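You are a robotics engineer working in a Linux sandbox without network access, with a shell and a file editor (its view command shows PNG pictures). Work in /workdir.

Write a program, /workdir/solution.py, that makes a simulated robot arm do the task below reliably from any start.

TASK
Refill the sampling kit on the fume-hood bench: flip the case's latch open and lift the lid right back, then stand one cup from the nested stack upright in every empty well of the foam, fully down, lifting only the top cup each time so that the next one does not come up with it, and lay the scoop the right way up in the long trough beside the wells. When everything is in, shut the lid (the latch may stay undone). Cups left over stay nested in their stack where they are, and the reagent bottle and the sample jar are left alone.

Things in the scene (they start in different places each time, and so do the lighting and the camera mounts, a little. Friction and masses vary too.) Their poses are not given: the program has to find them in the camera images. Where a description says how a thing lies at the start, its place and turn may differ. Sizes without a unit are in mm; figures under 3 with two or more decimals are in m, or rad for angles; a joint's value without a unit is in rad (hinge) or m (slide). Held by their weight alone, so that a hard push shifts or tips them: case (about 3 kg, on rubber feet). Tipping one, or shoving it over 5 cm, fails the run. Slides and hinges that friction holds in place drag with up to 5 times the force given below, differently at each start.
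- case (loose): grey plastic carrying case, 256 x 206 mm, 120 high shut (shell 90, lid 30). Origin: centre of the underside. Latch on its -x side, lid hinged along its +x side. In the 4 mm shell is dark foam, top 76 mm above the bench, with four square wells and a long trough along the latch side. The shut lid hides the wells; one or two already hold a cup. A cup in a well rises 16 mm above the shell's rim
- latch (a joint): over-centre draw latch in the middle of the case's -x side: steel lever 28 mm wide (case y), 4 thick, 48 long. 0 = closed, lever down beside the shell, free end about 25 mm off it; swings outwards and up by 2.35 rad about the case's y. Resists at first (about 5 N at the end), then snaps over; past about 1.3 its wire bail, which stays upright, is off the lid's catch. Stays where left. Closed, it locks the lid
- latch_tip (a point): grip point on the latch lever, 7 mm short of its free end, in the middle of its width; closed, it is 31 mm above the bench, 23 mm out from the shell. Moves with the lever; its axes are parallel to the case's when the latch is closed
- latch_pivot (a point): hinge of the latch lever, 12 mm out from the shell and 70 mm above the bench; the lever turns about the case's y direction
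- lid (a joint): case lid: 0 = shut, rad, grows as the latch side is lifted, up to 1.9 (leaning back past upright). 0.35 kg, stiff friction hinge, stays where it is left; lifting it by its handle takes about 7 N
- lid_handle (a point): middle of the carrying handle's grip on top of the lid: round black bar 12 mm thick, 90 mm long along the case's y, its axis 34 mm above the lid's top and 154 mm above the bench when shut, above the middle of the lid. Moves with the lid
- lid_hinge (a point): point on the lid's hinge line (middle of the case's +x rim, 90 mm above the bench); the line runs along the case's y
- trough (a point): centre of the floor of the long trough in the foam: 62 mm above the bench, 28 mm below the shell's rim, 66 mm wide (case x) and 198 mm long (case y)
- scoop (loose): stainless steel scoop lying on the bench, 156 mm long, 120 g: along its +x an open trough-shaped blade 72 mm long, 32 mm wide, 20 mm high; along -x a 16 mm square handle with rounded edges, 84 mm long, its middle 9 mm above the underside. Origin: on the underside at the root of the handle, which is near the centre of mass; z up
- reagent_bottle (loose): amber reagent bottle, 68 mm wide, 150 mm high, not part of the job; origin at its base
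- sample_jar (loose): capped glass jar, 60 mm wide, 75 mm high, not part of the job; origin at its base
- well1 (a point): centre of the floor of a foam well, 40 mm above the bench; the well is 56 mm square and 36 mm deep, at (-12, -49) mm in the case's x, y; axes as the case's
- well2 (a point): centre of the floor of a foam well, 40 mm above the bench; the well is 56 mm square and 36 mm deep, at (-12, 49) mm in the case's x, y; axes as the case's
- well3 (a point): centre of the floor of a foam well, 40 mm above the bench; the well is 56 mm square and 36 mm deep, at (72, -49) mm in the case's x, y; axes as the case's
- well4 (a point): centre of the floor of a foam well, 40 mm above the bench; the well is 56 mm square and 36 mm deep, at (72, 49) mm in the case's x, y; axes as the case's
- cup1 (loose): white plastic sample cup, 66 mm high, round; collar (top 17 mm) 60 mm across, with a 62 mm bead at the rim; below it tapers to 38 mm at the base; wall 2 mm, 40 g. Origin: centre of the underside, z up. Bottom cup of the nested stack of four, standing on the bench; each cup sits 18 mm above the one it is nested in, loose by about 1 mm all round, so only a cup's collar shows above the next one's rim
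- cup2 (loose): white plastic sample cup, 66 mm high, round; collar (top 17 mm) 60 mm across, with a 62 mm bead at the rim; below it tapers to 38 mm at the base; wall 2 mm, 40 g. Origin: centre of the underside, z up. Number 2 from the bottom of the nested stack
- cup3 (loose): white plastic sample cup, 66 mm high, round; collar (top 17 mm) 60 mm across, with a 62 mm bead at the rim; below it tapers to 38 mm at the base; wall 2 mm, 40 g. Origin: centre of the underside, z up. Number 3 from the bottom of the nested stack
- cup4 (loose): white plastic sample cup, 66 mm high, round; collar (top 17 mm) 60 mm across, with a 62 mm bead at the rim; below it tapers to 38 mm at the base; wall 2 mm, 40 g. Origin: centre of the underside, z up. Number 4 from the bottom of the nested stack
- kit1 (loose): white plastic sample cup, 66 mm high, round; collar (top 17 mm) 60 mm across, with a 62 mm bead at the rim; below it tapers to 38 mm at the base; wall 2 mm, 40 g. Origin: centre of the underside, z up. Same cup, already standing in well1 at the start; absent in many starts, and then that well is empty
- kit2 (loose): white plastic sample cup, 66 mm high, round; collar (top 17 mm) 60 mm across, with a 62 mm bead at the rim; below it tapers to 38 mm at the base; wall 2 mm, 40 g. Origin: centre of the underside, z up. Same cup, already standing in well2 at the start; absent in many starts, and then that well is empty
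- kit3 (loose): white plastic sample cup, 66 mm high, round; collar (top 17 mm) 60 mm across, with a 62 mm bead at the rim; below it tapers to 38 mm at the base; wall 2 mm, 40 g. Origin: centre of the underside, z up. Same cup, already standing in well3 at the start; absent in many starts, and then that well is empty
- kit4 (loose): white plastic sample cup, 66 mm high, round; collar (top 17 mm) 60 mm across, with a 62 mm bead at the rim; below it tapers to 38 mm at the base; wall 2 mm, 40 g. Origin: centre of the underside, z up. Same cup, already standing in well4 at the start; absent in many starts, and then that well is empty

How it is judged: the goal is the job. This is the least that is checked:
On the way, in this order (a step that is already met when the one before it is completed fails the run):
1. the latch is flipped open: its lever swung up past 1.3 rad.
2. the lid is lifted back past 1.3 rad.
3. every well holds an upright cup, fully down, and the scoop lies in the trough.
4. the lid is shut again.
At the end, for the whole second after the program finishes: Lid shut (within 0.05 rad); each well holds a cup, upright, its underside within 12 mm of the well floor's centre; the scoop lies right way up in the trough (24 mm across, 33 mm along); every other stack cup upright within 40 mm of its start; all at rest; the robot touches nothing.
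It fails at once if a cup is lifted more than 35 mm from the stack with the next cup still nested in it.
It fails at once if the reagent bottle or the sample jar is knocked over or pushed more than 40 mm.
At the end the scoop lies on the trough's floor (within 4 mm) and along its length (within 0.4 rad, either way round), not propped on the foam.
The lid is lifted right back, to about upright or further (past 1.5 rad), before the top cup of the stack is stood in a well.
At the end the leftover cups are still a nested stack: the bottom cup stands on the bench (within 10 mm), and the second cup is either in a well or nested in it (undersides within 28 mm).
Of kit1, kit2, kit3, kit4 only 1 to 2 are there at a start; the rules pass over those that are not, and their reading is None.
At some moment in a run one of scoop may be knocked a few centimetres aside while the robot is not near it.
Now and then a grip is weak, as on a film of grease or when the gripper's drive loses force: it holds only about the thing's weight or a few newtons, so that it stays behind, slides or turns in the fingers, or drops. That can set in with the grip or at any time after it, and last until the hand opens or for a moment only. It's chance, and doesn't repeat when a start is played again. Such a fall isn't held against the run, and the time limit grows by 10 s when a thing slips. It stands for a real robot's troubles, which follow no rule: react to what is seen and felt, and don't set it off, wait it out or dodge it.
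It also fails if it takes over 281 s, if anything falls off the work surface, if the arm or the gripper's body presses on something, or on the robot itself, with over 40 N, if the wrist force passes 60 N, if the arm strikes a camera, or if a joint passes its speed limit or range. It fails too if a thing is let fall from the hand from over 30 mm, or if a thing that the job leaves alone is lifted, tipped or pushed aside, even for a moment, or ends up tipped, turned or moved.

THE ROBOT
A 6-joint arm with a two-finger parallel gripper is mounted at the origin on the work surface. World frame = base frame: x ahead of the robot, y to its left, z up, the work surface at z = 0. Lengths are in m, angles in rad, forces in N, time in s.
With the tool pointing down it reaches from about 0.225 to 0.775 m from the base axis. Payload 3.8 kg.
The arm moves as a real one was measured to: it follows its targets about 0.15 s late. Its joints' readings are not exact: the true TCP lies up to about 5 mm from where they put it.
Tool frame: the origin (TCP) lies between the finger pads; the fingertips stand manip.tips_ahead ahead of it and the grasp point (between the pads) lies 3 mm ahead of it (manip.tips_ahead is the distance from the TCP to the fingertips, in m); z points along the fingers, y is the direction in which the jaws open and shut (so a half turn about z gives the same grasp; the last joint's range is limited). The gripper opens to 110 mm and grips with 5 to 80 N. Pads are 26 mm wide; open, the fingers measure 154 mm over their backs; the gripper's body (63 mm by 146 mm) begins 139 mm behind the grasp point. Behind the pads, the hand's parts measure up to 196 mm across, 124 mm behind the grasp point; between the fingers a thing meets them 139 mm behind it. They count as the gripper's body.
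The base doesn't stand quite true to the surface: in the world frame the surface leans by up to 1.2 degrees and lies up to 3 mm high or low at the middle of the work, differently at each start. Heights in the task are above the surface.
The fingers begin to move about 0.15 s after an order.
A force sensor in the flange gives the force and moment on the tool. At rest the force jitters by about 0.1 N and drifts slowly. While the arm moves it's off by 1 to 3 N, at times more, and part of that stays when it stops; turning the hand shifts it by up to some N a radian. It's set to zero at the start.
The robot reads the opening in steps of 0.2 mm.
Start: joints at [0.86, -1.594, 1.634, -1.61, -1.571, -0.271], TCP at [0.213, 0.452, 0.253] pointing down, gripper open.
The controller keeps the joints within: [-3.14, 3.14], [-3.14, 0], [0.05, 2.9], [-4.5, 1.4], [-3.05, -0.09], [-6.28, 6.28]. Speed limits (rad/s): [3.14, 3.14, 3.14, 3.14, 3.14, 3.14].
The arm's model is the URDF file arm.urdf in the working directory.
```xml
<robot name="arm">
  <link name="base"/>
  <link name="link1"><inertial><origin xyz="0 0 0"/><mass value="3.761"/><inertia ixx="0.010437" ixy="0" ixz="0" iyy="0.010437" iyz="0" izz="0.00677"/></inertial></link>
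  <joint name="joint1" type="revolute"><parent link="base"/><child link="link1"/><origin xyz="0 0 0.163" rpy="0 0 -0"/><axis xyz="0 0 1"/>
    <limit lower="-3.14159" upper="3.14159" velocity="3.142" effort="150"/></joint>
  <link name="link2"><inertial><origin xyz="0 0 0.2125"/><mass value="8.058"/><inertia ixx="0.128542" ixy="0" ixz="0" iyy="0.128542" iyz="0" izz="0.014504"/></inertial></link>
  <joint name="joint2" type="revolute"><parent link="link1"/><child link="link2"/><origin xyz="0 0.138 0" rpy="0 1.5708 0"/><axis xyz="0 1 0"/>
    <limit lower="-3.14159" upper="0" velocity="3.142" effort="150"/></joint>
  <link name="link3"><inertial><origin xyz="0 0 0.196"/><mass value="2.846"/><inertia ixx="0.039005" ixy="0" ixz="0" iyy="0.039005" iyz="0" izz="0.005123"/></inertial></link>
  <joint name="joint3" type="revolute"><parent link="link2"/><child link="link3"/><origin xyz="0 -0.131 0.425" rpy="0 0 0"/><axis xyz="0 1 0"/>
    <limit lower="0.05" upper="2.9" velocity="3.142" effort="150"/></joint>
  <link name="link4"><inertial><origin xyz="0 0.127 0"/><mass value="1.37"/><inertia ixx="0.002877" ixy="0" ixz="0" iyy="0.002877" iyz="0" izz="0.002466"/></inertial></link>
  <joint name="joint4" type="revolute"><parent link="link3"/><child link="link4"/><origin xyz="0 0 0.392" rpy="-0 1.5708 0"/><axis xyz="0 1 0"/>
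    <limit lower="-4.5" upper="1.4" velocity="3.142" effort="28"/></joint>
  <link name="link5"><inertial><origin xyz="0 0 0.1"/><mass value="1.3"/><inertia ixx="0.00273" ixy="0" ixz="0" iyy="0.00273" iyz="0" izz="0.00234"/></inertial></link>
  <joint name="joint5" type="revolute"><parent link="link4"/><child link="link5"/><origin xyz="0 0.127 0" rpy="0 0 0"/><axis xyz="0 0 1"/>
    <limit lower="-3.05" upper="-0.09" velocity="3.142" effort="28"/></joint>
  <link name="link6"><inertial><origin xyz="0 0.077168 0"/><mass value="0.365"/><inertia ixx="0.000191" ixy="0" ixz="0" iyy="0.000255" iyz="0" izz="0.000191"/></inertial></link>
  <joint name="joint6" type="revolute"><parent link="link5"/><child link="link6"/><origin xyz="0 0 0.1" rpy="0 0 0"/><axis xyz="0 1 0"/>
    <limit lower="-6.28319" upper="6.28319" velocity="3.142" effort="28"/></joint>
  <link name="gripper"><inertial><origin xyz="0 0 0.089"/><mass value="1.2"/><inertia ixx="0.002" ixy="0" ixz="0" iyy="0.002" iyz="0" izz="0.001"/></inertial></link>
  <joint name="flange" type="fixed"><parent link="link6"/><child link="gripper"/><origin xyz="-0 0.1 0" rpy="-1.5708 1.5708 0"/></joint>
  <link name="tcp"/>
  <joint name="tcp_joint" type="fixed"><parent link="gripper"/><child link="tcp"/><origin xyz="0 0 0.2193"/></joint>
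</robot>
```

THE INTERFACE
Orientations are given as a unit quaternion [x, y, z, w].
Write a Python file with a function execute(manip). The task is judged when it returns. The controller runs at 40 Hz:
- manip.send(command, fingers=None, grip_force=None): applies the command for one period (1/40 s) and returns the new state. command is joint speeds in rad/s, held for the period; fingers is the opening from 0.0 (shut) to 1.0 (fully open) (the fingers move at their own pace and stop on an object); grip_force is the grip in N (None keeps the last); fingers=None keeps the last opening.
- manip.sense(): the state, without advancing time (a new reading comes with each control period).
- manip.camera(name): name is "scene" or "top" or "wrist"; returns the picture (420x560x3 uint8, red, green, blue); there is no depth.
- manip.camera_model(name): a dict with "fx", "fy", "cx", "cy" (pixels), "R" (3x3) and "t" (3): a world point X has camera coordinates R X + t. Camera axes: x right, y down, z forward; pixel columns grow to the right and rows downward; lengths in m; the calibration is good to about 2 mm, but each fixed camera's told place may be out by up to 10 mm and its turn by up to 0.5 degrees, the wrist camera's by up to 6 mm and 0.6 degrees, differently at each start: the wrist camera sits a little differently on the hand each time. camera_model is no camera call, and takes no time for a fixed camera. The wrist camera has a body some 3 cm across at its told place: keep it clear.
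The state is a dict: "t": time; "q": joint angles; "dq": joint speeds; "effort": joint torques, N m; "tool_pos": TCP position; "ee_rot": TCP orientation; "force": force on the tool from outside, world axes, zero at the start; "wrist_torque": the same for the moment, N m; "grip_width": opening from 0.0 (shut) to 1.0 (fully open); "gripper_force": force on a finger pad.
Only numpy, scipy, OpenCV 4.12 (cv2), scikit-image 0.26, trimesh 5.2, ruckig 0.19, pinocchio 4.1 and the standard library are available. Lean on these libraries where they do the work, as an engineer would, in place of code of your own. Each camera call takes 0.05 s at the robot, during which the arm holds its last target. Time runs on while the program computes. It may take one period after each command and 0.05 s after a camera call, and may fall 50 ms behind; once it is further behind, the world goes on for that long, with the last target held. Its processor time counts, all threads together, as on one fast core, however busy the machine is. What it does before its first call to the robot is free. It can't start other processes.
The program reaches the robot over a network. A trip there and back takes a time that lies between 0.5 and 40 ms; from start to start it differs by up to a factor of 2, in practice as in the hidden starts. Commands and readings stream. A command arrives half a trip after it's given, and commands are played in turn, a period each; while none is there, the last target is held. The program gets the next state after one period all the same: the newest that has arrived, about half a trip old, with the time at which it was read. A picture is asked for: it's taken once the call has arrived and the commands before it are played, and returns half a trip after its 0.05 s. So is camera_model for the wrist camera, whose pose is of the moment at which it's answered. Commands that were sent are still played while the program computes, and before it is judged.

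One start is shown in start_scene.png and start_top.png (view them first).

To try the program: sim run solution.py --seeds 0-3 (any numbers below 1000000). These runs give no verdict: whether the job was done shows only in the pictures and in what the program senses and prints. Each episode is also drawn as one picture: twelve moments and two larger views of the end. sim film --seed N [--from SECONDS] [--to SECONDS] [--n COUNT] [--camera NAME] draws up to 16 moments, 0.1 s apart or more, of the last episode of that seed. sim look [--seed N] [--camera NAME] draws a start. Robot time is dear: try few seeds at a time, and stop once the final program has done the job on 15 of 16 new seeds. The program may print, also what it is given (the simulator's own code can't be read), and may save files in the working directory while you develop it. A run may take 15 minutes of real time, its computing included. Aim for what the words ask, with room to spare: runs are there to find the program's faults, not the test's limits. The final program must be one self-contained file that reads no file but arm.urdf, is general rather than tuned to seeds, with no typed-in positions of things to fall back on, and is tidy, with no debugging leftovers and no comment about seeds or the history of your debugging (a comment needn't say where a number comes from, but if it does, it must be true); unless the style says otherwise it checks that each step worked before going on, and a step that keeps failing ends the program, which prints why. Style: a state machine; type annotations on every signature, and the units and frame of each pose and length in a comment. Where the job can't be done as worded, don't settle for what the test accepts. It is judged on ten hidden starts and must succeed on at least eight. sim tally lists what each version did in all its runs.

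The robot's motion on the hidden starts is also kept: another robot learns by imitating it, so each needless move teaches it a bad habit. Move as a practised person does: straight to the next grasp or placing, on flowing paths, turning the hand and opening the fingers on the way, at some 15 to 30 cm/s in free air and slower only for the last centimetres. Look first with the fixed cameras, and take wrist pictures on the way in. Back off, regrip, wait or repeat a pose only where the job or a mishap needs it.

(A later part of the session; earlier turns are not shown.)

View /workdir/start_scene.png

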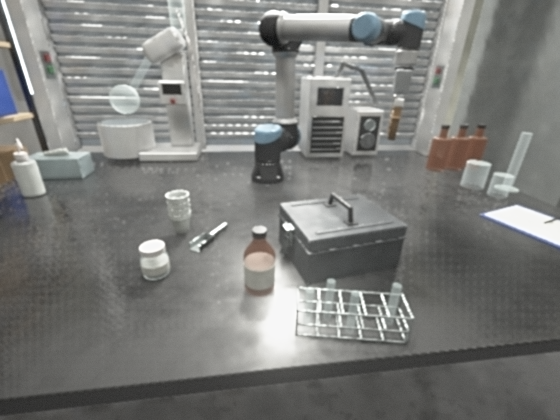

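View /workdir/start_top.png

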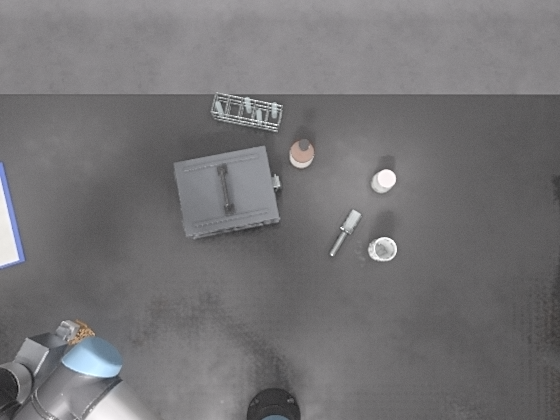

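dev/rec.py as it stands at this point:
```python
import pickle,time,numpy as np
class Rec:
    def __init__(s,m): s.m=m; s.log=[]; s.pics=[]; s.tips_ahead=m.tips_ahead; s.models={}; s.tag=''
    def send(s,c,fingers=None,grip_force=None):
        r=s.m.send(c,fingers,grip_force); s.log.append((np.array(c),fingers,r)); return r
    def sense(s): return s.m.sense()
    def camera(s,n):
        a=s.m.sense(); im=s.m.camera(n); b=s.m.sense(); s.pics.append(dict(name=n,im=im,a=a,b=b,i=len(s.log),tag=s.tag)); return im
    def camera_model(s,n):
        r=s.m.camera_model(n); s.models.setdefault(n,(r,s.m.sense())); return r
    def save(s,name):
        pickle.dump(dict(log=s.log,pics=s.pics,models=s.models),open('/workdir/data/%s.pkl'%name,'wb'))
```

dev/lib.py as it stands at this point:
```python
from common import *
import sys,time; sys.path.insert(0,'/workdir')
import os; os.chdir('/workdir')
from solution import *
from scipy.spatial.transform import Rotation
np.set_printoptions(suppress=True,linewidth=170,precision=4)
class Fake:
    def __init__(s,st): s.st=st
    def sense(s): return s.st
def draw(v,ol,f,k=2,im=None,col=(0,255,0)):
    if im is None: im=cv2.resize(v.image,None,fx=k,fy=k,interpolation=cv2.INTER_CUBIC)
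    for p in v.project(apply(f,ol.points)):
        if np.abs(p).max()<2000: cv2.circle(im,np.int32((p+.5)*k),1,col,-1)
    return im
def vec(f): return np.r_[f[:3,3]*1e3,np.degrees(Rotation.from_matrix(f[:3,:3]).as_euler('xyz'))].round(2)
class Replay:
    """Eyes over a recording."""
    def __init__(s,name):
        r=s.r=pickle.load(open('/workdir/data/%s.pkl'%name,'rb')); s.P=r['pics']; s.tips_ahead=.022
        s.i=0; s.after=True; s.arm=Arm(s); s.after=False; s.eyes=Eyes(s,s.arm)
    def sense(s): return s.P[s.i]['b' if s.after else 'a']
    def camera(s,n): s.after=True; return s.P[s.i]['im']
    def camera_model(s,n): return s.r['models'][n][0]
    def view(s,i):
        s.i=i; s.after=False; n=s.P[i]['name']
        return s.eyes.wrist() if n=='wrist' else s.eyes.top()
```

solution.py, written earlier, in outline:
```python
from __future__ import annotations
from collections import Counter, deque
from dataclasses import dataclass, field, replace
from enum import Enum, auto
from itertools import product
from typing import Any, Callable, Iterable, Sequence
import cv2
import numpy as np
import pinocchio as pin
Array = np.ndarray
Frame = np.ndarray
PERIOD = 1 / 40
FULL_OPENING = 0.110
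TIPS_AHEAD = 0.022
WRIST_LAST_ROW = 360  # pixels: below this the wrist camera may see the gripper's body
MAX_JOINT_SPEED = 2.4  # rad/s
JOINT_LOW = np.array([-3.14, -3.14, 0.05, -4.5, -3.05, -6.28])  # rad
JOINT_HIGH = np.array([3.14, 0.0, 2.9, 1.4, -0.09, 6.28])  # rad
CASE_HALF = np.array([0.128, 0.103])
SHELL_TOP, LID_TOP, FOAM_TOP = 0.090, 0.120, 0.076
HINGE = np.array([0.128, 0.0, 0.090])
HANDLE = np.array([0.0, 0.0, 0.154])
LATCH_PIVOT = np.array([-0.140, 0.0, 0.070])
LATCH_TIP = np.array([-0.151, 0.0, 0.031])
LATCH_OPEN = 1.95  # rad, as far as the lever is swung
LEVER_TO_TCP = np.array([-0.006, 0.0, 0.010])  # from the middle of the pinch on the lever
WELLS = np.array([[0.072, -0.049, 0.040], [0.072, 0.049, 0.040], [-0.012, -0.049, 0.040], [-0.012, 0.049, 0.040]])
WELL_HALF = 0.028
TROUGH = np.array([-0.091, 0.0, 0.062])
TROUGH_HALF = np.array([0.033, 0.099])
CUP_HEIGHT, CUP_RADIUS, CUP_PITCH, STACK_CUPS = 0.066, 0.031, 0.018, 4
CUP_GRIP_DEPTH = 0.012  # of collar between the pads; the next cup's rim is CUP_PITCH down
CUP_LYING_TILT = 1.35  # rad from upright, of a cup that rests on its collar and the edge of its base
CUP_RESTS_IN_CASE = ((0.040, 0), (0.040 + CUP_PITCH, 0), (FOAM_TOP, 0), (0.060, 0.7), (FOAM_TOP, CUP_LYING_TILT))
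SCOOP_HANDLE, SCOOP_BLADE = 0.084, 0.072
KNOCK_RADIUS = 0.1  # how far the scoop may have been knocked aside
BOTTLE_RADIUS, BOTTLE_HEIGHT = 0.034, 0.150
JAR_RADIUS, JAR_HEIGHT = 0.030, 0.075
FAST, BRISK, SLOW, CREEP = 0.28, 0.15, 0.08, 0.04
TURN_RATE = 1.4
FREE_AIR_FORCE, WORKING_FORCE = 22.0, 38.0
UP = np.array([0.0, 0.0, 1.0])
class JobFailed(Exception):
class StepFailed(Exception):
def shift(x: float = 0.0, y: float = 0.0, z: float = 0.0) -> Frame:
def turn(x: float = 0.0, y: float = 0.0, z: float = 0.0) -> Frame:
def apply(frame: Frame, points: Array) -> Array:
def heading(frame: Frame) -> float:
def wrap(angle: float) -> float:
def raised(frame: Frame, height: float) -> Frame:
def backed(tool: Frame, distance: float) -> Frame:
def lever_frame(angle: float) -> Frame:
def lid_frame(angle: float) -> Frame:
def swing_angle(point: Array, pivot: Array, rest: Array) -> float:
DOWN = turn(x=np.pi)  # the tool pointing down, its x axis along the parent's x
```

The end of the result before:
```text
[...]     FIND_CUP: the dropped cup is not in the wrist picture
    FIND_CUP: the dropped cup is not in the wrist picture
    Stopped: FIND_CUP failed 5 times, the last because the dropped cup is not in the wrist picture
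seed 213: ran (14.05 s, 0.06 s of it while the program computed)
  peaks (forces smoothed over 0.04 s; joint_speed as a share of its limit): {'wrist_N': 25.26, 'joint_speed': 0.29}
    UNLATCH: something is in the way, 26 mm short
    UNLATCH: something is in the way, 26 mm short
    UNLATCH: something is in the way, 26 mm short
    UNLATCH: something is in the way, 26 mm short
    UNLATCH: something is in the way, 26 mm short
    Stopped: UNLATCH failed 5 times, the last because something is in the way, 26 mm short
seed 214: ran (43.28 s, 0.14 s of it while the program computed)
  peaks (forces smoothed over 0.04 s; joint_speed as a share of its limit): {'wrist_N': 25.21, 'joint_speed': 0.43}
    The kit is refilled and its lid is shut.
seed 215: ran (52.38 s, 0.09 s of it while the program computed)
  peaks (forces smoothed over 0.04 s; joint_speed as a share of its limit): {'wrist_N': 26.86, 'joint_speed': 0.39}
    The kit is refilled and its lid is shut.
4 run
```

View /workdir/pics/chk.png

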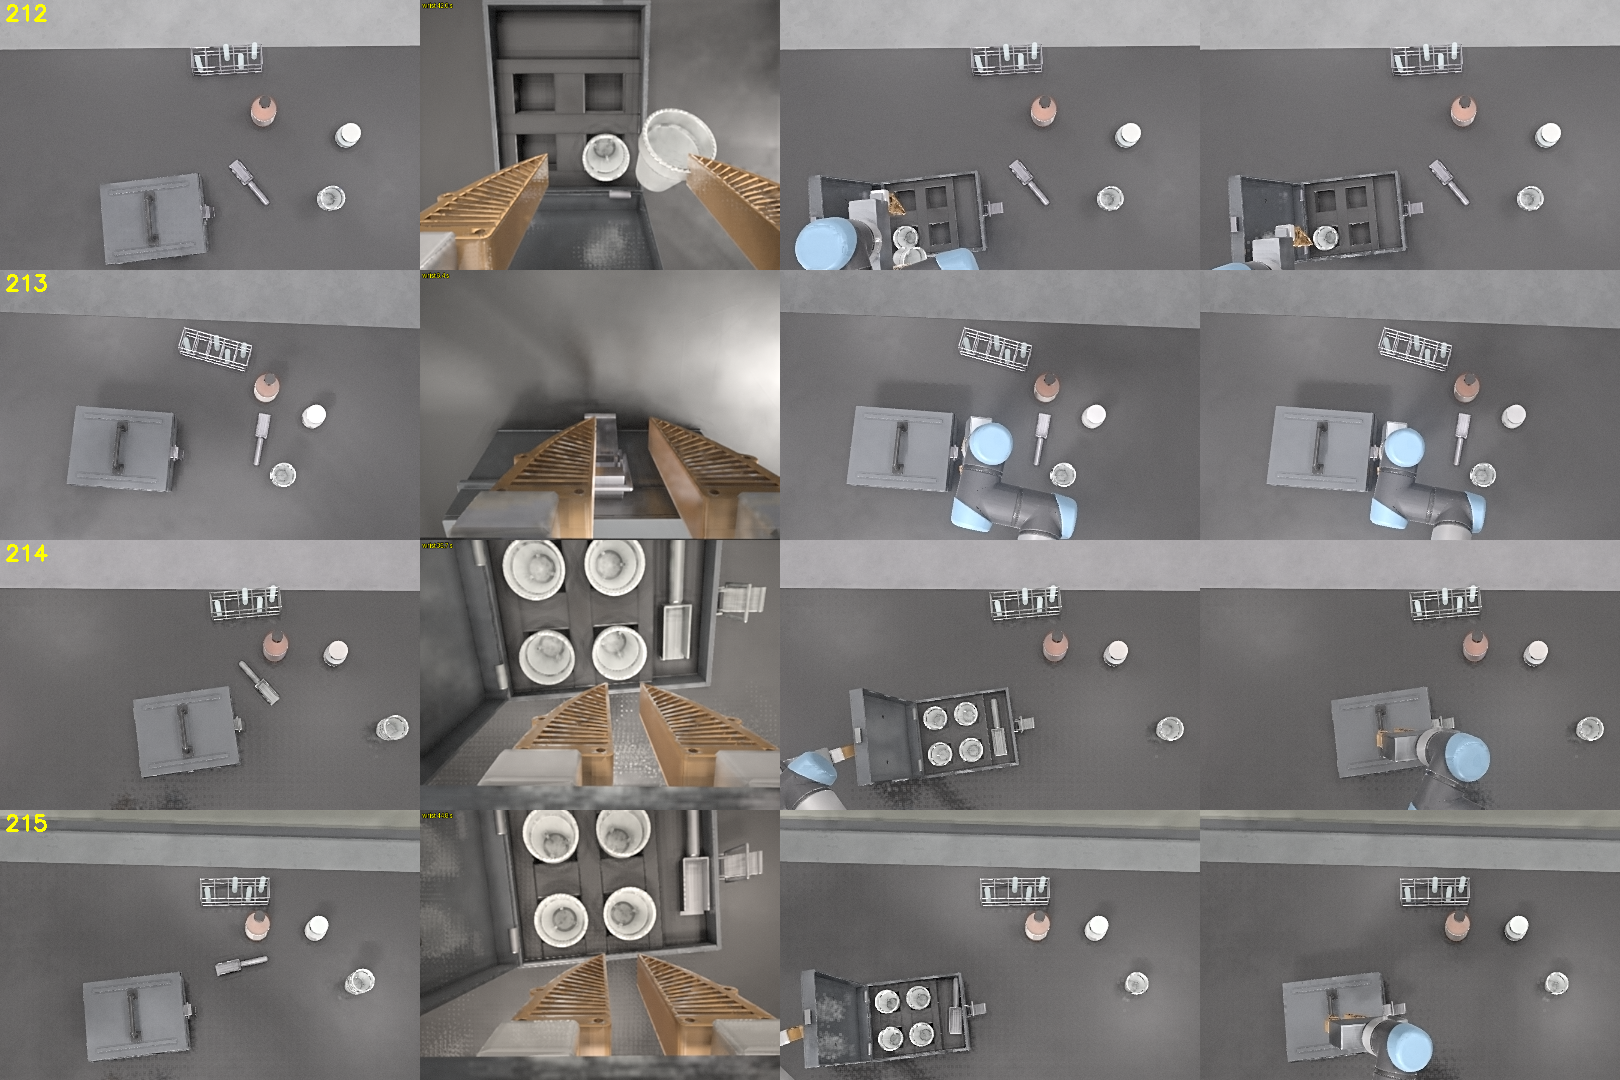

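```bash
cd /workdir; cat > dev/run.py <<'E'
import sys; sys.path[:0]=['/workdir','/workdir/dev']
import solution, numpy as np
from rec import Rec
np.set_printoptions(suppress=True,precision=3)
def execute(m):
    m=Rec(m); name='r_%d'%(abs(m.camera_model('top')['t'][0])*1e6); print(name)
    try: solution.execute(m)
    finally: m.save(name)
E
sim run dev/run.py --seeds 212,213
```

```text
seed 212: stopped at 29.14 s: the force at the wrist passed 60 N (29.14 s, 0.54 s of it while the program computed)
  peaks (forces smoothed over 0.04 s; joint_speed as a share of its limit): {'wrist_N': 61.74, 'joint_speed': 0.48}
  printed:
    r_7490
    PLACE_CUP: the cup is not seen to be down in its well
    PLACE_CUP: something is in the way, 41 mm short
    PLACE_CUP: the hand met a force of over 48 N
seed 213: ran (17.37 s, 1.02 s of it while the program computed)
  peaks (forces smoothed over 0.04 s; joint_speed as a share of its limit): {'wrist_N': 37.38, 'joint_speed': 0.34}
  printed:
    r_43679
    OPEN_LID: something is in the way, 12 mm short
    OPEN_LID: something is in the way, 10 mm short
    OPEN_LID: something is in the way, 11 mm short
    OPEN_LID: something is in the way, 10 mm short
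    OPEN_LID: something is in the way, 11 mm short
    Stopped: OPEN_LID failed 5 times, the last because something is in the way, 11 mm short
seed 212 drawn, picture: /workdir/pics/film_81_212.png
seed 213 drawn, picture: /workdir/pics/film_81_213.png
2 run
```

```bash
cd /workdir/dev; cat > t38.py <<'E'
from lib import *
R=Replay('r_43679'); print([(i,p['name'][0],round(p['a']['t'],1)) for i,p in enumerate(R.P)])
told=view_from_model(R.P[0]['im'],R.r['models']['wrist'][0]); m0=np.linalg.inv(R.arm.frame)@told.camera
print('mount corr',vec(np.linalg.inv(m0)@R.eyes.mount))
b=Bench(R.view(1),R.arm.frame[:3,3]); print(vec(b.case)); ims=[]
v=R.view(0); tool=v.camera@np.linalg.inv(R.eyes.mount); ims.append(draw(v,finger_outline(.11),tool))
for i,f in ((2,b.sight_shut_case),(3,b.sight_lever),(4,b.sight_shut_case)):
    v=R.view(i); mv=b.move_case
    def spy(fit,n): print('  matched',fit.matched); return mv(fit,n)
    b.move_case=spy; f(v); b.move_case=mv; print(i,vec(b.case)); ims.append(draw(v,lid_outline(v,b.case)+LEVER_OUTLINE,b.case))
cv2.imwrite('pics/t.png',cv2.resize(np.vstack([np.hstack(ims[:2]),np.hstack(ims[2:])])[...,::-1],None,fx=.85,fy=.85))
E
python3 t38.py
```

View /workdir/pics/t.png

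```text
[(0, 'w', 0.0), (1, 't', 0.1), (2, 'w', 1.7), (3, 'w', 2.9), (4, 'w', 6.9), (5, 'w', 7.3), (6, 'w', 9.1), (7, 'w', 11.1), (8, 'w', 13.0), (9, 'w', 14.9)]
mount corr [-1.78 -0.72  0.17 -0.07 -0.03 -0.09]
[529.96 292.4    0.    -0.    -0.    88.04]
  matched 0.3262989369728334
2 [529.96 292.4    0.    -0.    -0.    88.04]
  matched 0.28446197735595413
3 [529.96 292.4    0.    -0.    -0.    88.04]
  matched 0.26969302486833757
4 [529.96 292.4    0.    -0.    -0.    88.04]
```

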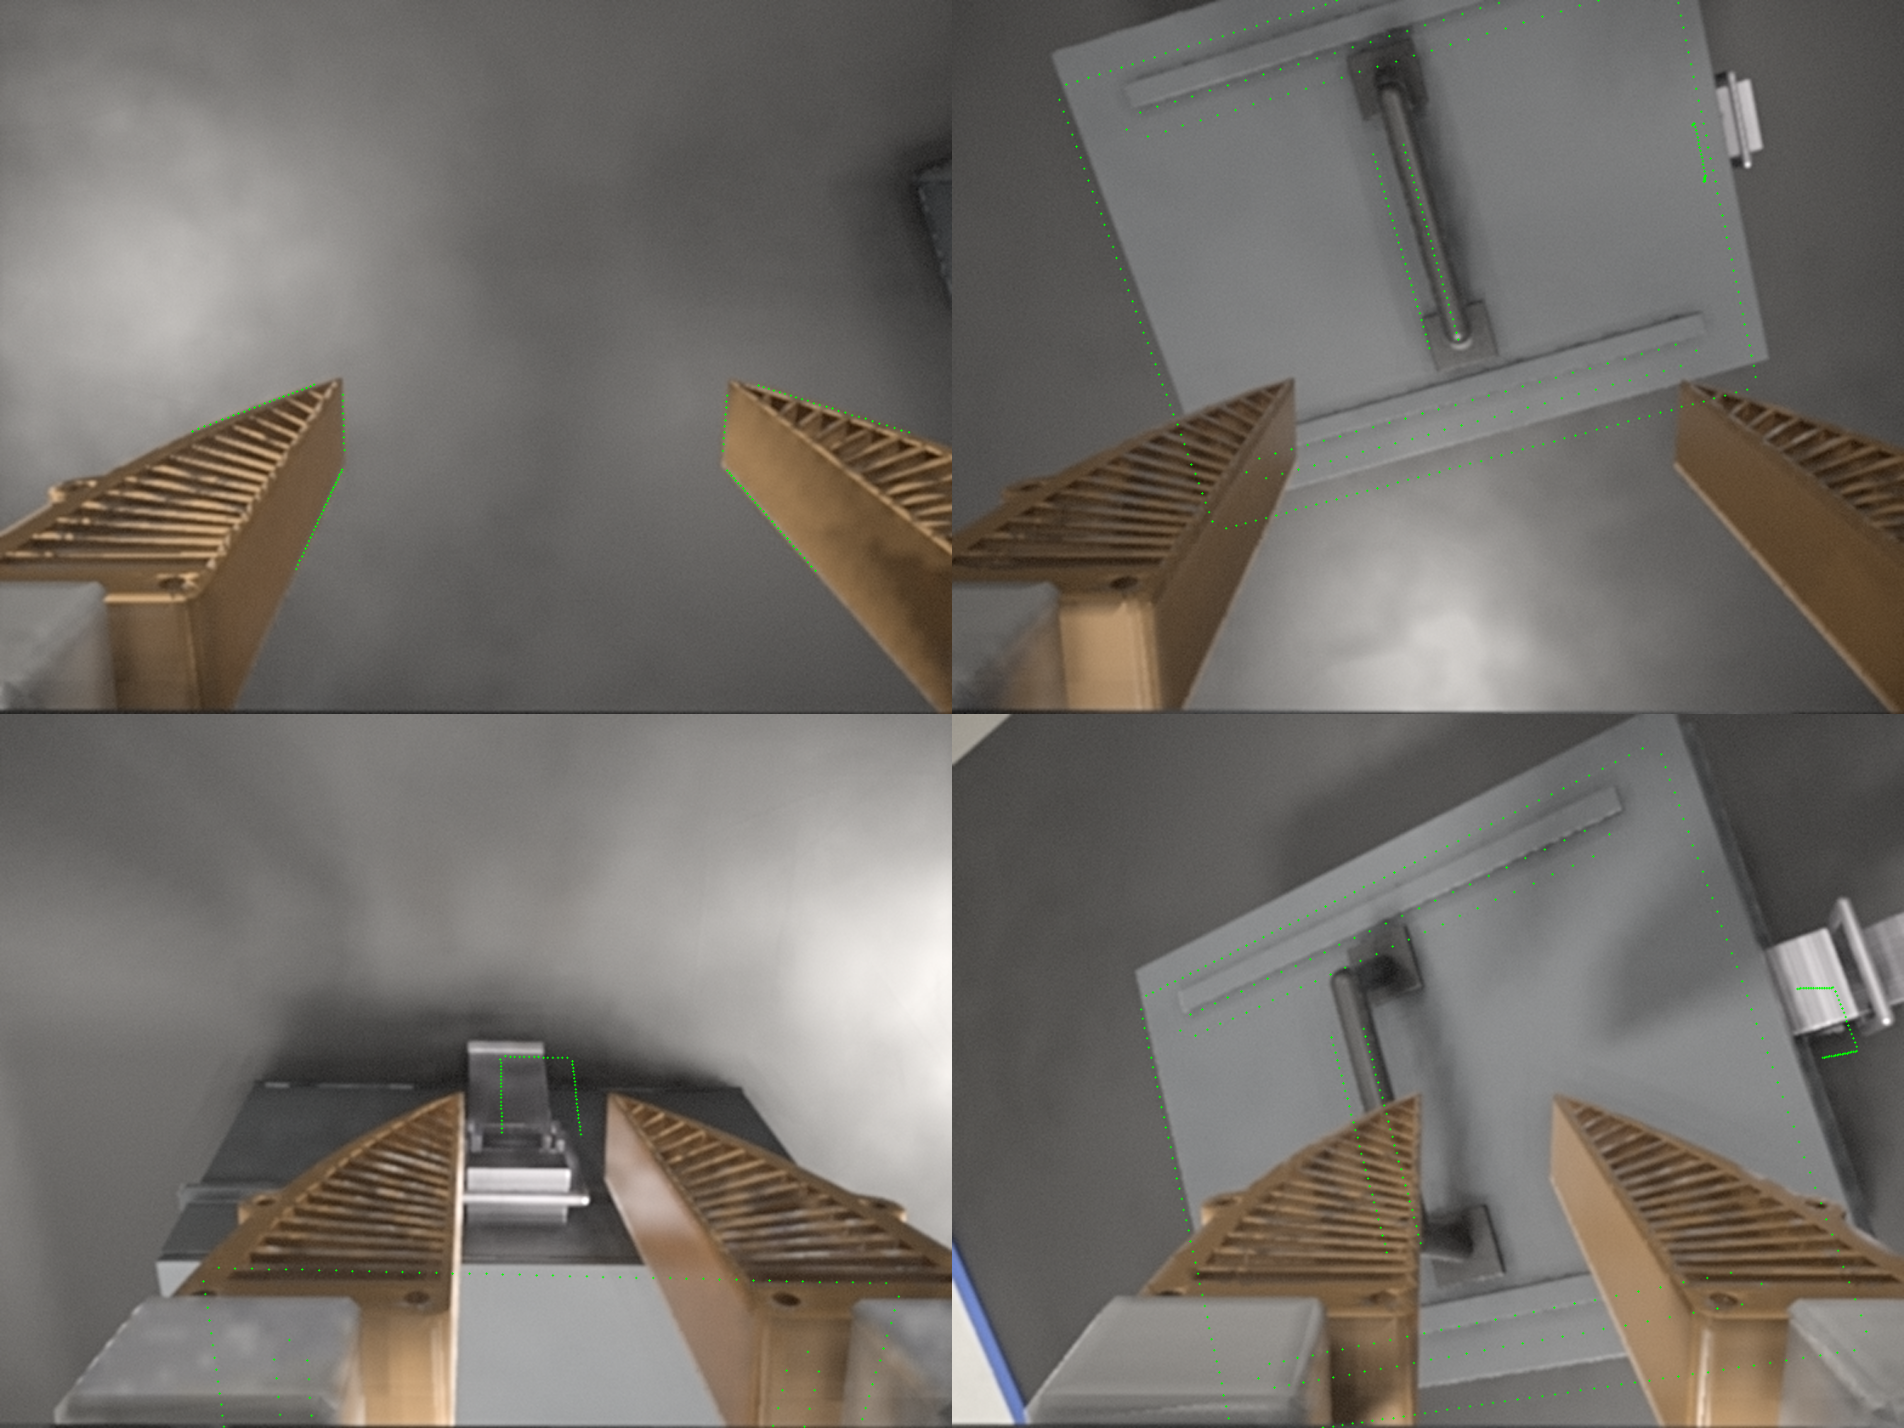

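```bash
cd /workdir/dev; cat > t39.py <<'E'
from lib import *
R=Replay('r_7490'); print([(i,p['name'][0],round(p['a']['t'],1)) for i,p in enumerate(R.P)])
b=Bench(R.view(1),R.arm.frame[:3,3]); print(vec(b.case)); ims=[]
mv=b.move_case
def spy(fit,n): print('  matched',fit.matched); return mv(fit,n)
b.move_case=spy
for i,f in ((2,b.sight_shut_case),(3,b.sight_lever),(4,b.sight_shut_case)):
    v=R.view(i); f(v); print(i,vec(b.case))
ims.append(draw(v,lid_outline(v,b.case)+LEVER_OUTLINE,b.case))
b.sight_stack(R.view(5)); b.count_cups(R.view(6)); print(b.filled)
v=R.view(8); old=b.case; b.sight_interior(v); print(vec(np.linalg.inv(old)@b.case)); ims.append(draw(v,interior_outline(b.filled),b.case))
for i in (9,10):
    v=R.view(i); ims.append(draw(v,interior_outline(b.filled),b.case))
cv2.imwrite('pics/t.png',cv2.resize(np.vstack([np.hstack(ims[:2]),np.hstack(ims[2:])])[...,::-1],None,fx=.85,fy=.85))
for l in R.r['log'][::4]:
    s=l[2]
    if 18.5<s['t']<24 or s['t']>27.5: print(round(s['t'],2), round(s['grip_width']*110,1), round(s['gripper_force'],1), np.round(np.array(s['tool_pos'])*1e3), np.round(s['force'],1))
E
python3 t39.py
```

View /workdir/pics/t.png

```text
[(0, 'w', 0.0), (1, 't', 0.1), (2, 'w', 1.6), (3, 'w', 1.9), (4, 'w', 3.2), (5, 'w', 7.3), (6, 'w', 14.5), (7, 't', 15.4), (8, 'w', 15.8), (9, 'w', 18.2), (10, 'w', 19.7), (11, 't', 20.1), (12, 'w', 21.6), (13, 'w', 23.6), (14, 'w', 25.6)]
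[439.78 229.37   0.    -0.    -0.    96.37]
  matched 0.26977944287825445
2 [439.78 229.37   0.    -0.    -0.    96.37]
  matched 0.4107142857142857
3 [439.78 229.37   0.    -0.    -0.    96.37]
  matched 0.04006712163351759
4 [439.78 229.37   0.    -0.    -0.    96.37]
[False, False, False, False]
  matched 0.0
[-0.  0. -0.  0.  0. -0.]
18.59 57.7 12.0 [477. 304. 208.] [-1.8 -2.2 -0.4]
18.69 57.7 12.0 [478. 312. 195.] [-2.3 -2.3  0.3]
18.79 57.7 12.0 [479. 315. 181.] [-2.1 -3.9  0.7]
18.89 57.7 12.0 [479. 316. 167.] [-1.3 -4.2 -0.5]
18.99 57.7 12.0 [479. 317. 155.] [-1.9 -4.2 -1.1]
19.09 57.7 12.0 [479. 317. 146.] [-2.4 -4.1 -0.4]
19.19 57.7 12.0 [479. 317. 138.] [-2.2 -4.4 -0.7]
19.29 57.7 12.0 [479. 317. 131.] [-2.  -4.1 -0.9]
19.39 57.7 12.0 [479. 317. 127.] [-2.5 -4.9 -0.4]
19.49 57.7 12.0 [479. 317. 125.] [-1.9 -4.4 -0.5]
19.59 66.1 0.0 [479. 317. 125.] [-2.1 -4.6  0.2]
19.74 74.7 0.0 [479. 317. 125.] [-1.9 -4.6  0.2]
19.84 74.9 0.0 [479. 317. 125.] [-2.  -4.6  0. ]
19.94 74.9 0.0 [479. 317. 125.] [-1.9 -4.7 -0. ]
20.04 74.9 0.0 [479. 317. 125.] [-2.1 -4.6  0.3]
20.14 74.9 0.0 [479. 317. 125.] [-2.  -4.6  0.2]
20.3 74.9 0.0 [479. 317. 125.] [-2.2 -4.4  0.2]
20.4 74.9 0.0 [479. 317. 126.] [-2.3 -4.  -1.2]
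20.5 74.9 0.0 [478. 316. 134.] [-2.3 -5.  -1.8]
20.6 74.9 0.0 [478. 316. 150.] [-1.7 -4.2 -1.1]
20.7 74.9 0.0 [478. 315. 170.] [-1.9 -4.  -0.1]
20.8 74.9 0.0 [475. 310. 193.] [-1.4 -4.1 -0.4]
20.9 99.2 0.0 [469. 301. 215.] [-0.5 -4.4 -0.2]
21.0 108.7 0.0 [461. 288. 238.] [-1.5 -4.6 -0.9]
21.1 109.8 0.0 [452. 274. 259.] [-1.3 -5.  -0.2]
21.2 110.1 0.0 [444. 262. 277.] [-2.3 -5.5  0.5]
21.3 110.1 0.0 [439. 254. 288.] [-1.8 -5.3  0.4]
21.4 110.1 0.0 [437. 251. 292.] [-2.1 -4.1 -0.2]
21.5 110.1 0.0 [436. 250. 293.] [-1.9 -4.3 -0.3]
21.6 110.1 0.0 [436. 250. 293.] [-1.7 -4.3 -0.6]
22.16 110.1 0.0 [436. 250. 293.] [-1.5 -4.2 -0.2]
22.26 110.1 0.0 [436. 250. 293.] [-2.  -4.2 -0.1]
22.36 86.9 0.0 [436. 250. 292.] [-1.8 -3.9  0.2]
22.46 79.1 0.0 [436. 251. 289.] [-1.6 -4.9 -0.2]
22.56 78.2 0.0 [436. 252. 284.] [-1.5 -4.7  0.3]
22.66 78.0 0.0 [436. 253. 279.] [-1.1 -3.8  0.7]
22.76 78.0 0.0 [436. 254. 274.] [-0.9 -4.7  0.3]
22.86 78.0 0.0 [437. 255. 268.] [-0.4 -3.7  0.7]
22.96 78.0 0.0 [437. 256. 263.] [-0.3 -3.6 -0.1]
23.06 78.0 0.0 [437. 257. 257.] [ 0.7 -3.5 -0.1]
23.16 78.0 0.0 [437. 258. 251.] [ 0.8 -3.  -0.4]
23.26 78.0 0.0 [437. 259. 246.] [ 0.5 -3.1  0.6]
23.36 78.0 0.0 [438. 260. 240.] [ 0.7 -2.5  1.6]
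23.46 78.0 0.0 [438. 261. 234.] [ 1.8 -1.9  0.4]
23.56 78.0 0.0 [439. 263. 228.] [ 0.9 -1.9  1.6]
23.71 78.0 0.0 [439. 265. 219.] [ 1.2 -1.2  1.7]
23.81 78.0 0.0 [440. 266. 214.] [ 0.7 -0.6  1.4]
23.91 78.0 0.0 [442. 266. 207.] [ 1.  -0.6  2.4]
27.57 57.2 11.9 [478. 317. 201.] [-0.5 -3.5  2. ]
27.67 57.2 11.9 [479. 317. 188.] [-2.4 -4.  -0.2]
27.77 57.2 11.9 [479. 318. 174.] [-2.3 -4.   0.2]
27.87 57.2 11.9 [479. 318. 161.] [-2.4 -5.1 -0.7]
27.97 57.7 12.0 [479. 317. 153.] [ -3.  -11.   15.9]
28.07 57.9 12.0 [479. 317. 151.] [ -3.7 -11.1  17.7]
28.17 57.9 12.0 [479. 317. 151.] [-3.6 -8.7  9.8]
28.27 69.8 0.0 [479. 317. 151.] [-2.  -4.6  0. ]
28.37 74.5 0.0 [479. 317. 151.] [-1.8 -4.5 -0.1]
28.47 74.9 0.0 [479. 317. 151.] [-1.8 -4.7  0.2]
28.57 74.9 0.0 [479. 317. 151.] [-0.8 -4.5  0.7]
28.67 74.9 0.0 [479. 316. 150.] [-1.3 -4.   0.4]
28.77 74.9 0.0 [479. 316. 148.] [-0.9 -3.5 -0.9]
28.87 74.9 0.9 [478. 315. 147.] [-2.3 -2.4  1.2]
28.97 74.9 6.0 [477. 314. 145.] [-7.6 -2.1 11.3]
29.07 75.1 19.7 [476. 315. 145.] [-25.7   3.6  36.9]
```

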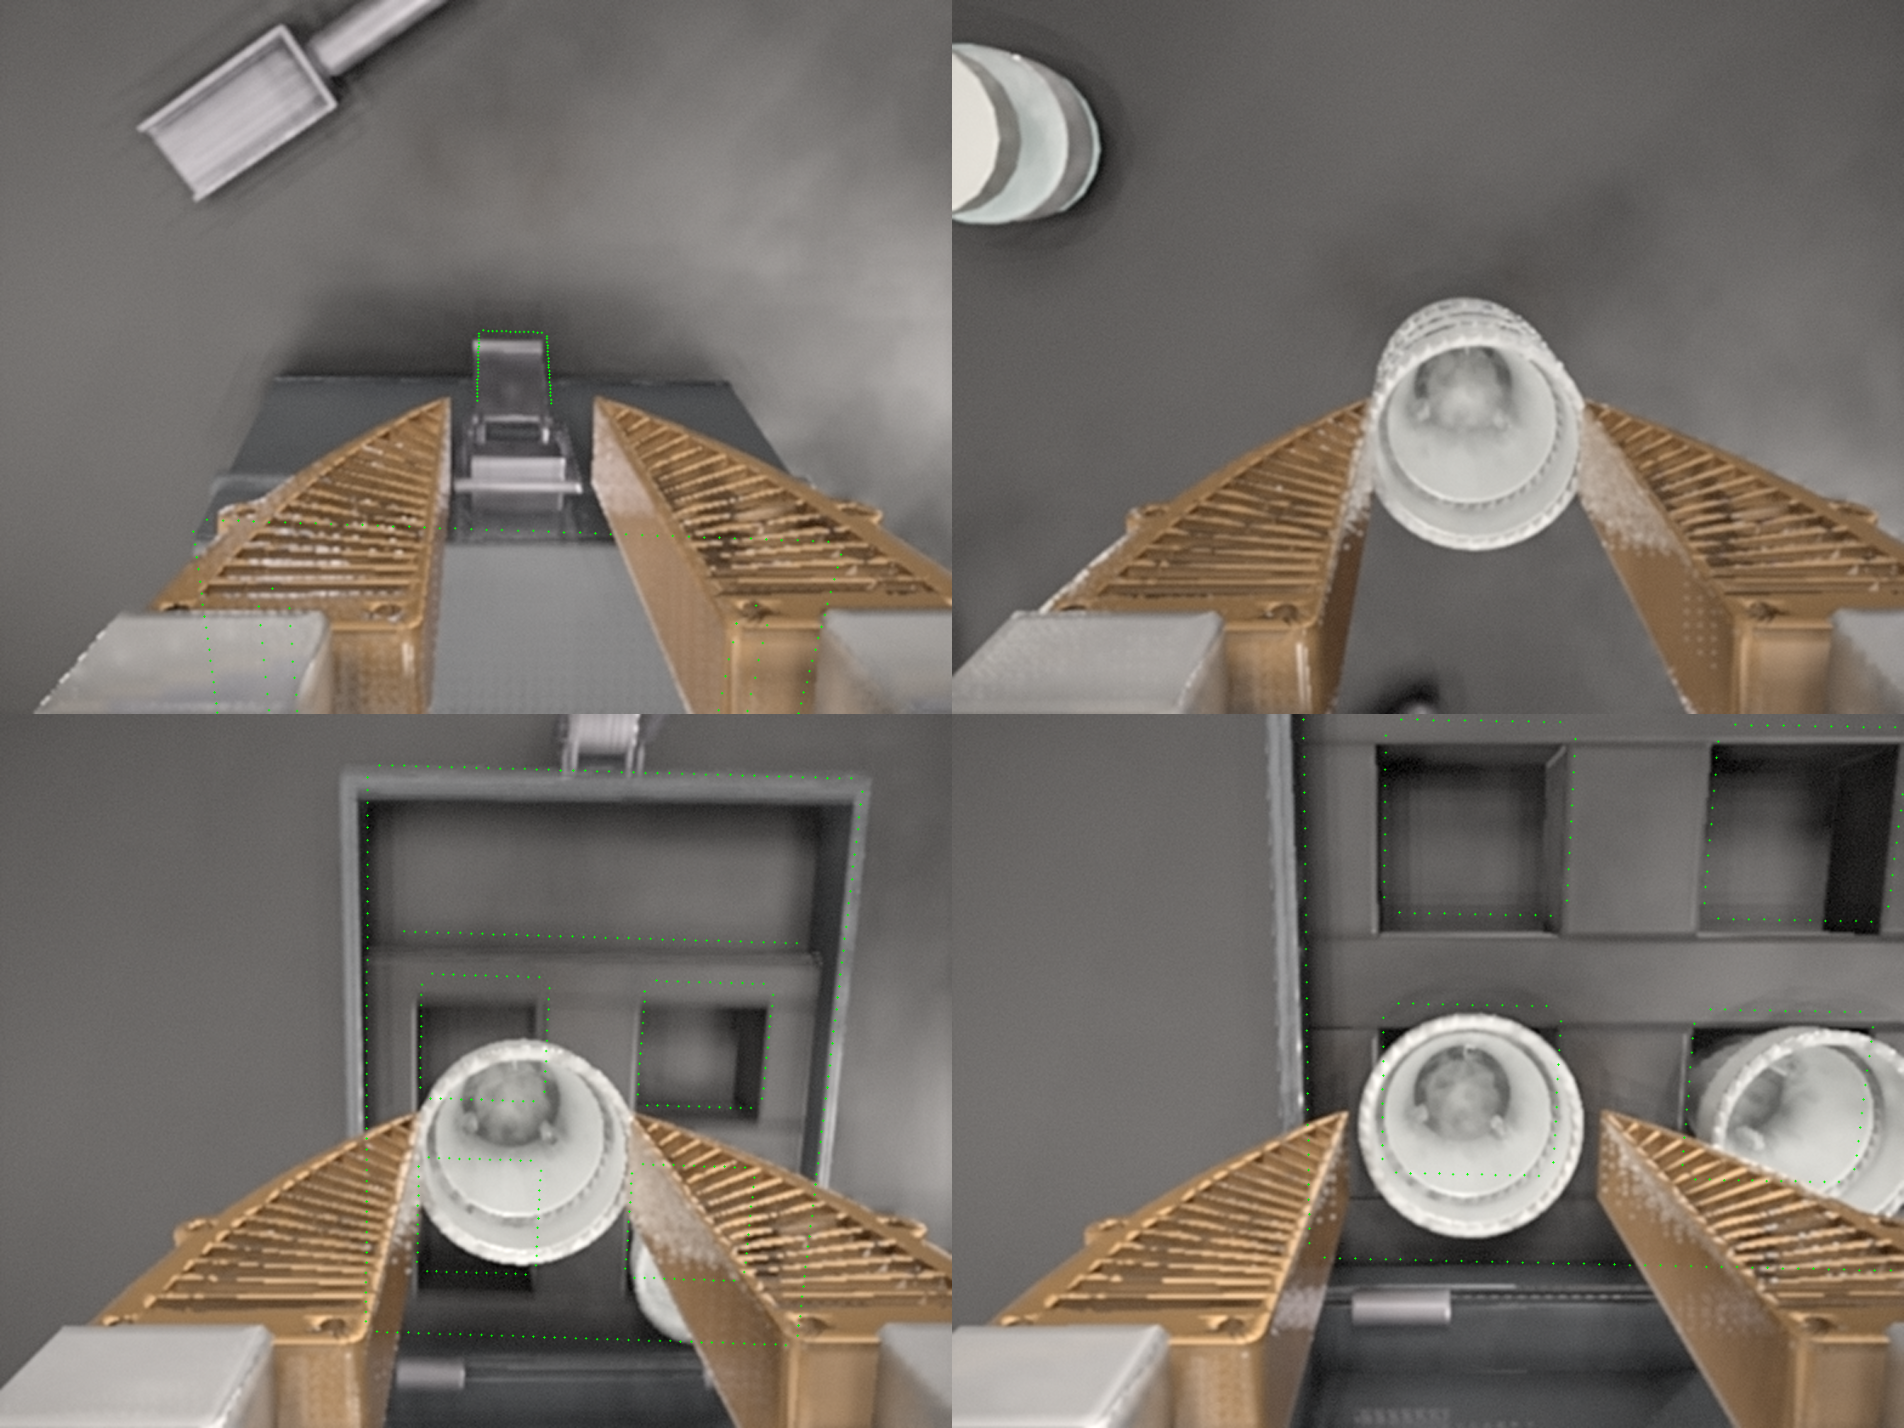

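```bash
cd /workdir/dev; cat > mkset.py <<'E'
from lib import *
import glob,itertools
S=[]
def multi(v,ch,ol,prior,sig,contrast):
    return best(fit_outline(v,ch,ol,nudged(prior,np.array([0,0,z,0,0,y])),sig,.025,contrast) for z in (-.016,-.008,0,.008,.016) for y in (-.025,0,.025))
for f in sorted(glob.glob('data/[ri]_*.pkl')):
    R=Replay(f[5:-4]); b=Bench(R.view(1),R.arm.frame[:3,3]); c0=b.case; v=R.view(2)
    fit=multi(v,v.log_grey(),lid_outline(v,c0),c0,[.01,.01,.008,.01,.01,.02],.07); c=fit.frame
    S.append(('first',f,v,c,None,c0)); print(f,'first %.2f'%fit.matched,vec(np.linalg.inv(c0)@c)); b.landmarks['case']=(c0[:3,3],(c-c0)[:3,3]); b.case=c
    for i,p in enumerate(R.P):
        if i<3: continue
        v=R.view(i)
        if p['name']=='top':
            if b.filled is None:
                b.count_cups(v)
            continue
        tool=v.camera@np.linalg.inv(R.eyes.mount); loc=(np.linalg.inv(c)@tool)[:3,3]; w=p['a']['grip_width']*110
        if b.filled is None and p['a']['t']<9 and 35<w<40 and loc[2]>.2:
            fit=multi(v,v.log_grey(),lid_outline(v,c),c,[.004,.004,.003,.005,.005,.015],.07); print('    lid %.2f'%fit.matched,vec(np.linalg.inv(c)@fit.frame)); S.append(('lid',f,v,fit.frame,None,c))
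        if b.filled and 53<w<66 and loc[2]>.18 and abs(loc[1])<.12 and loc[0]>-.13:
            v.hide(apply(tool@shift(z=.01)@DOWN,1.1*CUP_POINTS))
            fit=multi(v,v.light(),interior_outline(b.filled),c,[.006,.006,.002,.004,.004,.02],.15); print('    int %.2f'%fit.matched,vec(np.linalg.inv(c)@fit.frame)); S.append(('int',f,v,fit.frame,list(b.filled),c))
            if False in b.filled: b.filled[b.filled.index(False)]=True
pickle.dump(S,open('data/fits.pkl','wb'))
E
python3 mkset.py
```

```text
data/i_11411.pkl first 0.78 [ 5.04 -3.99  1.5  -0.84 -0.44 -0.15]
    lid 0.78 [ 0.58  1.91 -0.23 -0.15 -0.    0.74]
    int 0.77 [17.22 -2.69  2.11 -0.16  0.13  0.76]
    int 0.59 [17.04 -1.69  1.83  0.01  0.02  0.93]
data/i_16262.pkl first 0.78 [-2.    6.29  9.96 -0.26 -0.91  1.03]
    lid 0.81 [-2.39  0.92  0.68 -0.    0.17  0.06]
    int 0.81 [ 0.5  -2.69  2.1  -0.08  0.12  0.15]
    int 0.63 [-0.87 -2.68  1.47 -0.06 -0.08  0.14]
    int 0.69 [ 0.17 -2.22  2.06 -0.03  0.06  0.18]
data/i_30179.pkl first 0.68 [-3.84  5.87  3.47 -0.41 -0.63  0.94]
    lid 0.68 [ 1.47  1.26 -0.89 -0.12  0.08  1.02]
    int 0.65 [ 6.3  -0.77  0.72 -0.06  0.07  0.35]
    int 0.55 [ 2.86 -0.49  0.6   0.02  0.03  0.27]
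data/i_5394.pkl first 0.67 [ 0.9  -6.16  4.66  0.34  0.55  0.7 ]
    lid 0.77 [ 0.03  1.86  0.78 -0.02  0.11  0.5 ]
    int 0.69 [ 0.57 -3.63  1.02 -0.19  0.16  0.34]
    int 0.78 [ 4.03 -1.06  1.91  0.02 -0.04  0.56]
data/r_11411.pkl first 0.83 [ 5.14 -3.65  1.21 -0.71 -0.5  -0.01]
    int 0.67 [ 4.72 -1.79  2.71 -0.13  0.03  0.63]
    int 0.64 [ 4.01 -1.15  2.6  -0.04  0.    0.7 ]
data/r_16262.pkl first 0.80 [-1.99  6.22  9.98 -0.3  -0.91  1.02]
    lid 0.81 [-2.02  0.41 -0.08 -0.08  0.07  0.16]
    int 0.78 [ 0.65 -2.86  1.58 -0.1   0.13  0.18]
    int 0.66 [-0.73 -2.86  1.52 -0.07 -0.07  0.13]
    int 0.65 [ 0.47 -2.23  2.76  0.04 -0.04  0.16]
data/r_19025.pkl first 0.39 [ 4.96 -5.6   2.3  -0.05  0.    0.84]
    lid 0.48 [0.83 0.73 4.8  0.02 0.   0.82]
    int 0.54 [10.31 -2.49  6.35 -0.    0.06 -0.06]
    int 0.47 [ 7.37 -0.7  -1.09 -0.02 -0.01 -0.1 ]
    int 0.48 [ 8.98 -1.9   6.21 -0.    0.05 -0.12]
data/r_19529.pkl first 0.65 [ 1.19 -7.22  3.2  -0.19  0.46  0.31]
    lid 0.65 [ 1.19  1.18 -2.66 -0.06  0.1   0.54]
    int 0.75 [9.45 0.65 0.87 0.01 0.07 0.37]
    int 0.50 [5.82 0.44 1.75 0.03 0.02 0.32]
    int 0.70 [ 6.74  1.33  2.48  0.04 -0.05  0.18]
data/r_21696.pkl first 0.73 [-4.12 -6.53  7.07 -0.57  0.09  0.6 ]
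    lid 0.76 [ 1.33  0.14 -0.31 -0.12 -0.1   0.55]
    int 0.59 [ 3.28 -2.57  0.95  0.   -0.02  0.44]
    int 0.68 [ 4.43 -2.12  3.08  0.   -0.06  0.55]
data/r_29371.pkl first 0.67 [ -0.29 -10.4    6.52   0.05  -0.31   0.69]
    lid 0.69 [-0.82  0.8  -0.8  -0.04  0.18  0.56]
    int 0.55 [-1.68 -0.93  1.17  0.08  0.05  0.09]
    int 0.55 [ 1.06  1.31 -7.59  0.01 -0.01  0.14]
data/r_30179.pkl first 0.71 [-3.89  5.75  3.39 -0.51 -0.59  1.02]
    lid 0.69 [ 1.64  1.14 -1.11 -0.15  0.    0.95]
    int 0.66 [ 6.23 -0.6   1.04 -0.03  0.07  0.3 ]
    int 0.53 [ 2.55 -0.34  0.63  0.04  0.04  0.27]
data/r_384.pkl first 0.71 [-2.97 -5.37  1.38 -0.1   0.69  0.81]
    lid 0.77 [-1.01  1.16 -0.68 -0.12 -0.11 -0.25]
    int 0.74 [-0.99 -0.76  1.66  0.11  0.1  -0.16]
    int 0.70 [-0.11 -1.22  0.68  0.02 -0.12 -0.  ]
    int 0.52 [ 0.05  0.21  2.28 -0.02  0.07 -0.29]
data/r_43505.pkl first 0.78 [ 1.47  1.44 -1.5  -0.02  1.05  0.56]
    lid 0.78 [ 2.46 -0.22 -1.58 -0.15  0.25  0.96]
    int 0.87 [ 9.88 -1.89  2.05  0.    0.06  0.52]
    int 0.66 [ 6.2  -1.31  1.5  -0.01 -0.03  0.54]
    int 0.62 [ 7.29 -1.27  0.41 -0.08  0.09  0.5 ]
data/r_43679.pkl first 0.72 [ -5.28 -13.06   4.47  -0.87  -0.63   0.16]
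data/r_5394.pkl first 0.74 [ 1.13 -6.22  4.4   0.27  0.45  0.71]
    int 0.81 [ 3.42 -1.38  1.55 -0.02 -0.05  0.69]
    int 0.72 [ 4.75 -1.2   1.95 -0.01  0.01  0.57]
data/r_7490.pkl first 0.31 [ 1.78 -0.13  2.76 -0.12 -0.34 -0.4 ]
    lid 0.44 [ 3.35  2.78 -0.35 -0.1   0.04  2.29]
    int 0.57 [ 8.85 -1.58  0.37  0.02  0.03  1.34]
data/r_9392.pkl first 0.78 [ 1.19 -3.91  3.84 -0.34 -0.91  0.75]
    lid 0.72 [ 1.28  1.55 -1.56 -0.15 -0.13  0.75]
    int 0.76 [ 3.97 -0.52  2.28  0.02  0.01  0.73]
    int 0.57 [ 3.52 -0.15  2.57 -0.02 -0.05  0.59]
    int 0.67 [ 4.68  0.57  2.19 -0.07  0.03  0.76]
data/r_9612.pkl first 0.69 [-16.13  -5.94   5.08   0.24  -0.06   0.54]
    lid 0.69 [-0.19  3.05 -0.33  0.18  0.32  0.64]
    int 0.65 [ 3.16 -0.85  1.4  -0.05 -0.07  0.58]
    int 0.71 [ 6.75  0.08  1.66  0.02 -0.08  0.62]
    int 0.57 [ 1.68  0.79  0.66 -0.   -0.    0.54]
data/r_9970.pkl first 0.70 [ 9.92 -5.68 -1.35 -0.38  0.13  0.43]
    lid 0.76 [-2.38  1.03 -0.97  0.01  0.28  0.21]
    int 0.78 [-1.92 -2.79  1.3   0.01  0.05 -0.02]
    int 0.72 [-0.32 -2.33  3.73 -0.01  0.07  0.15]
```

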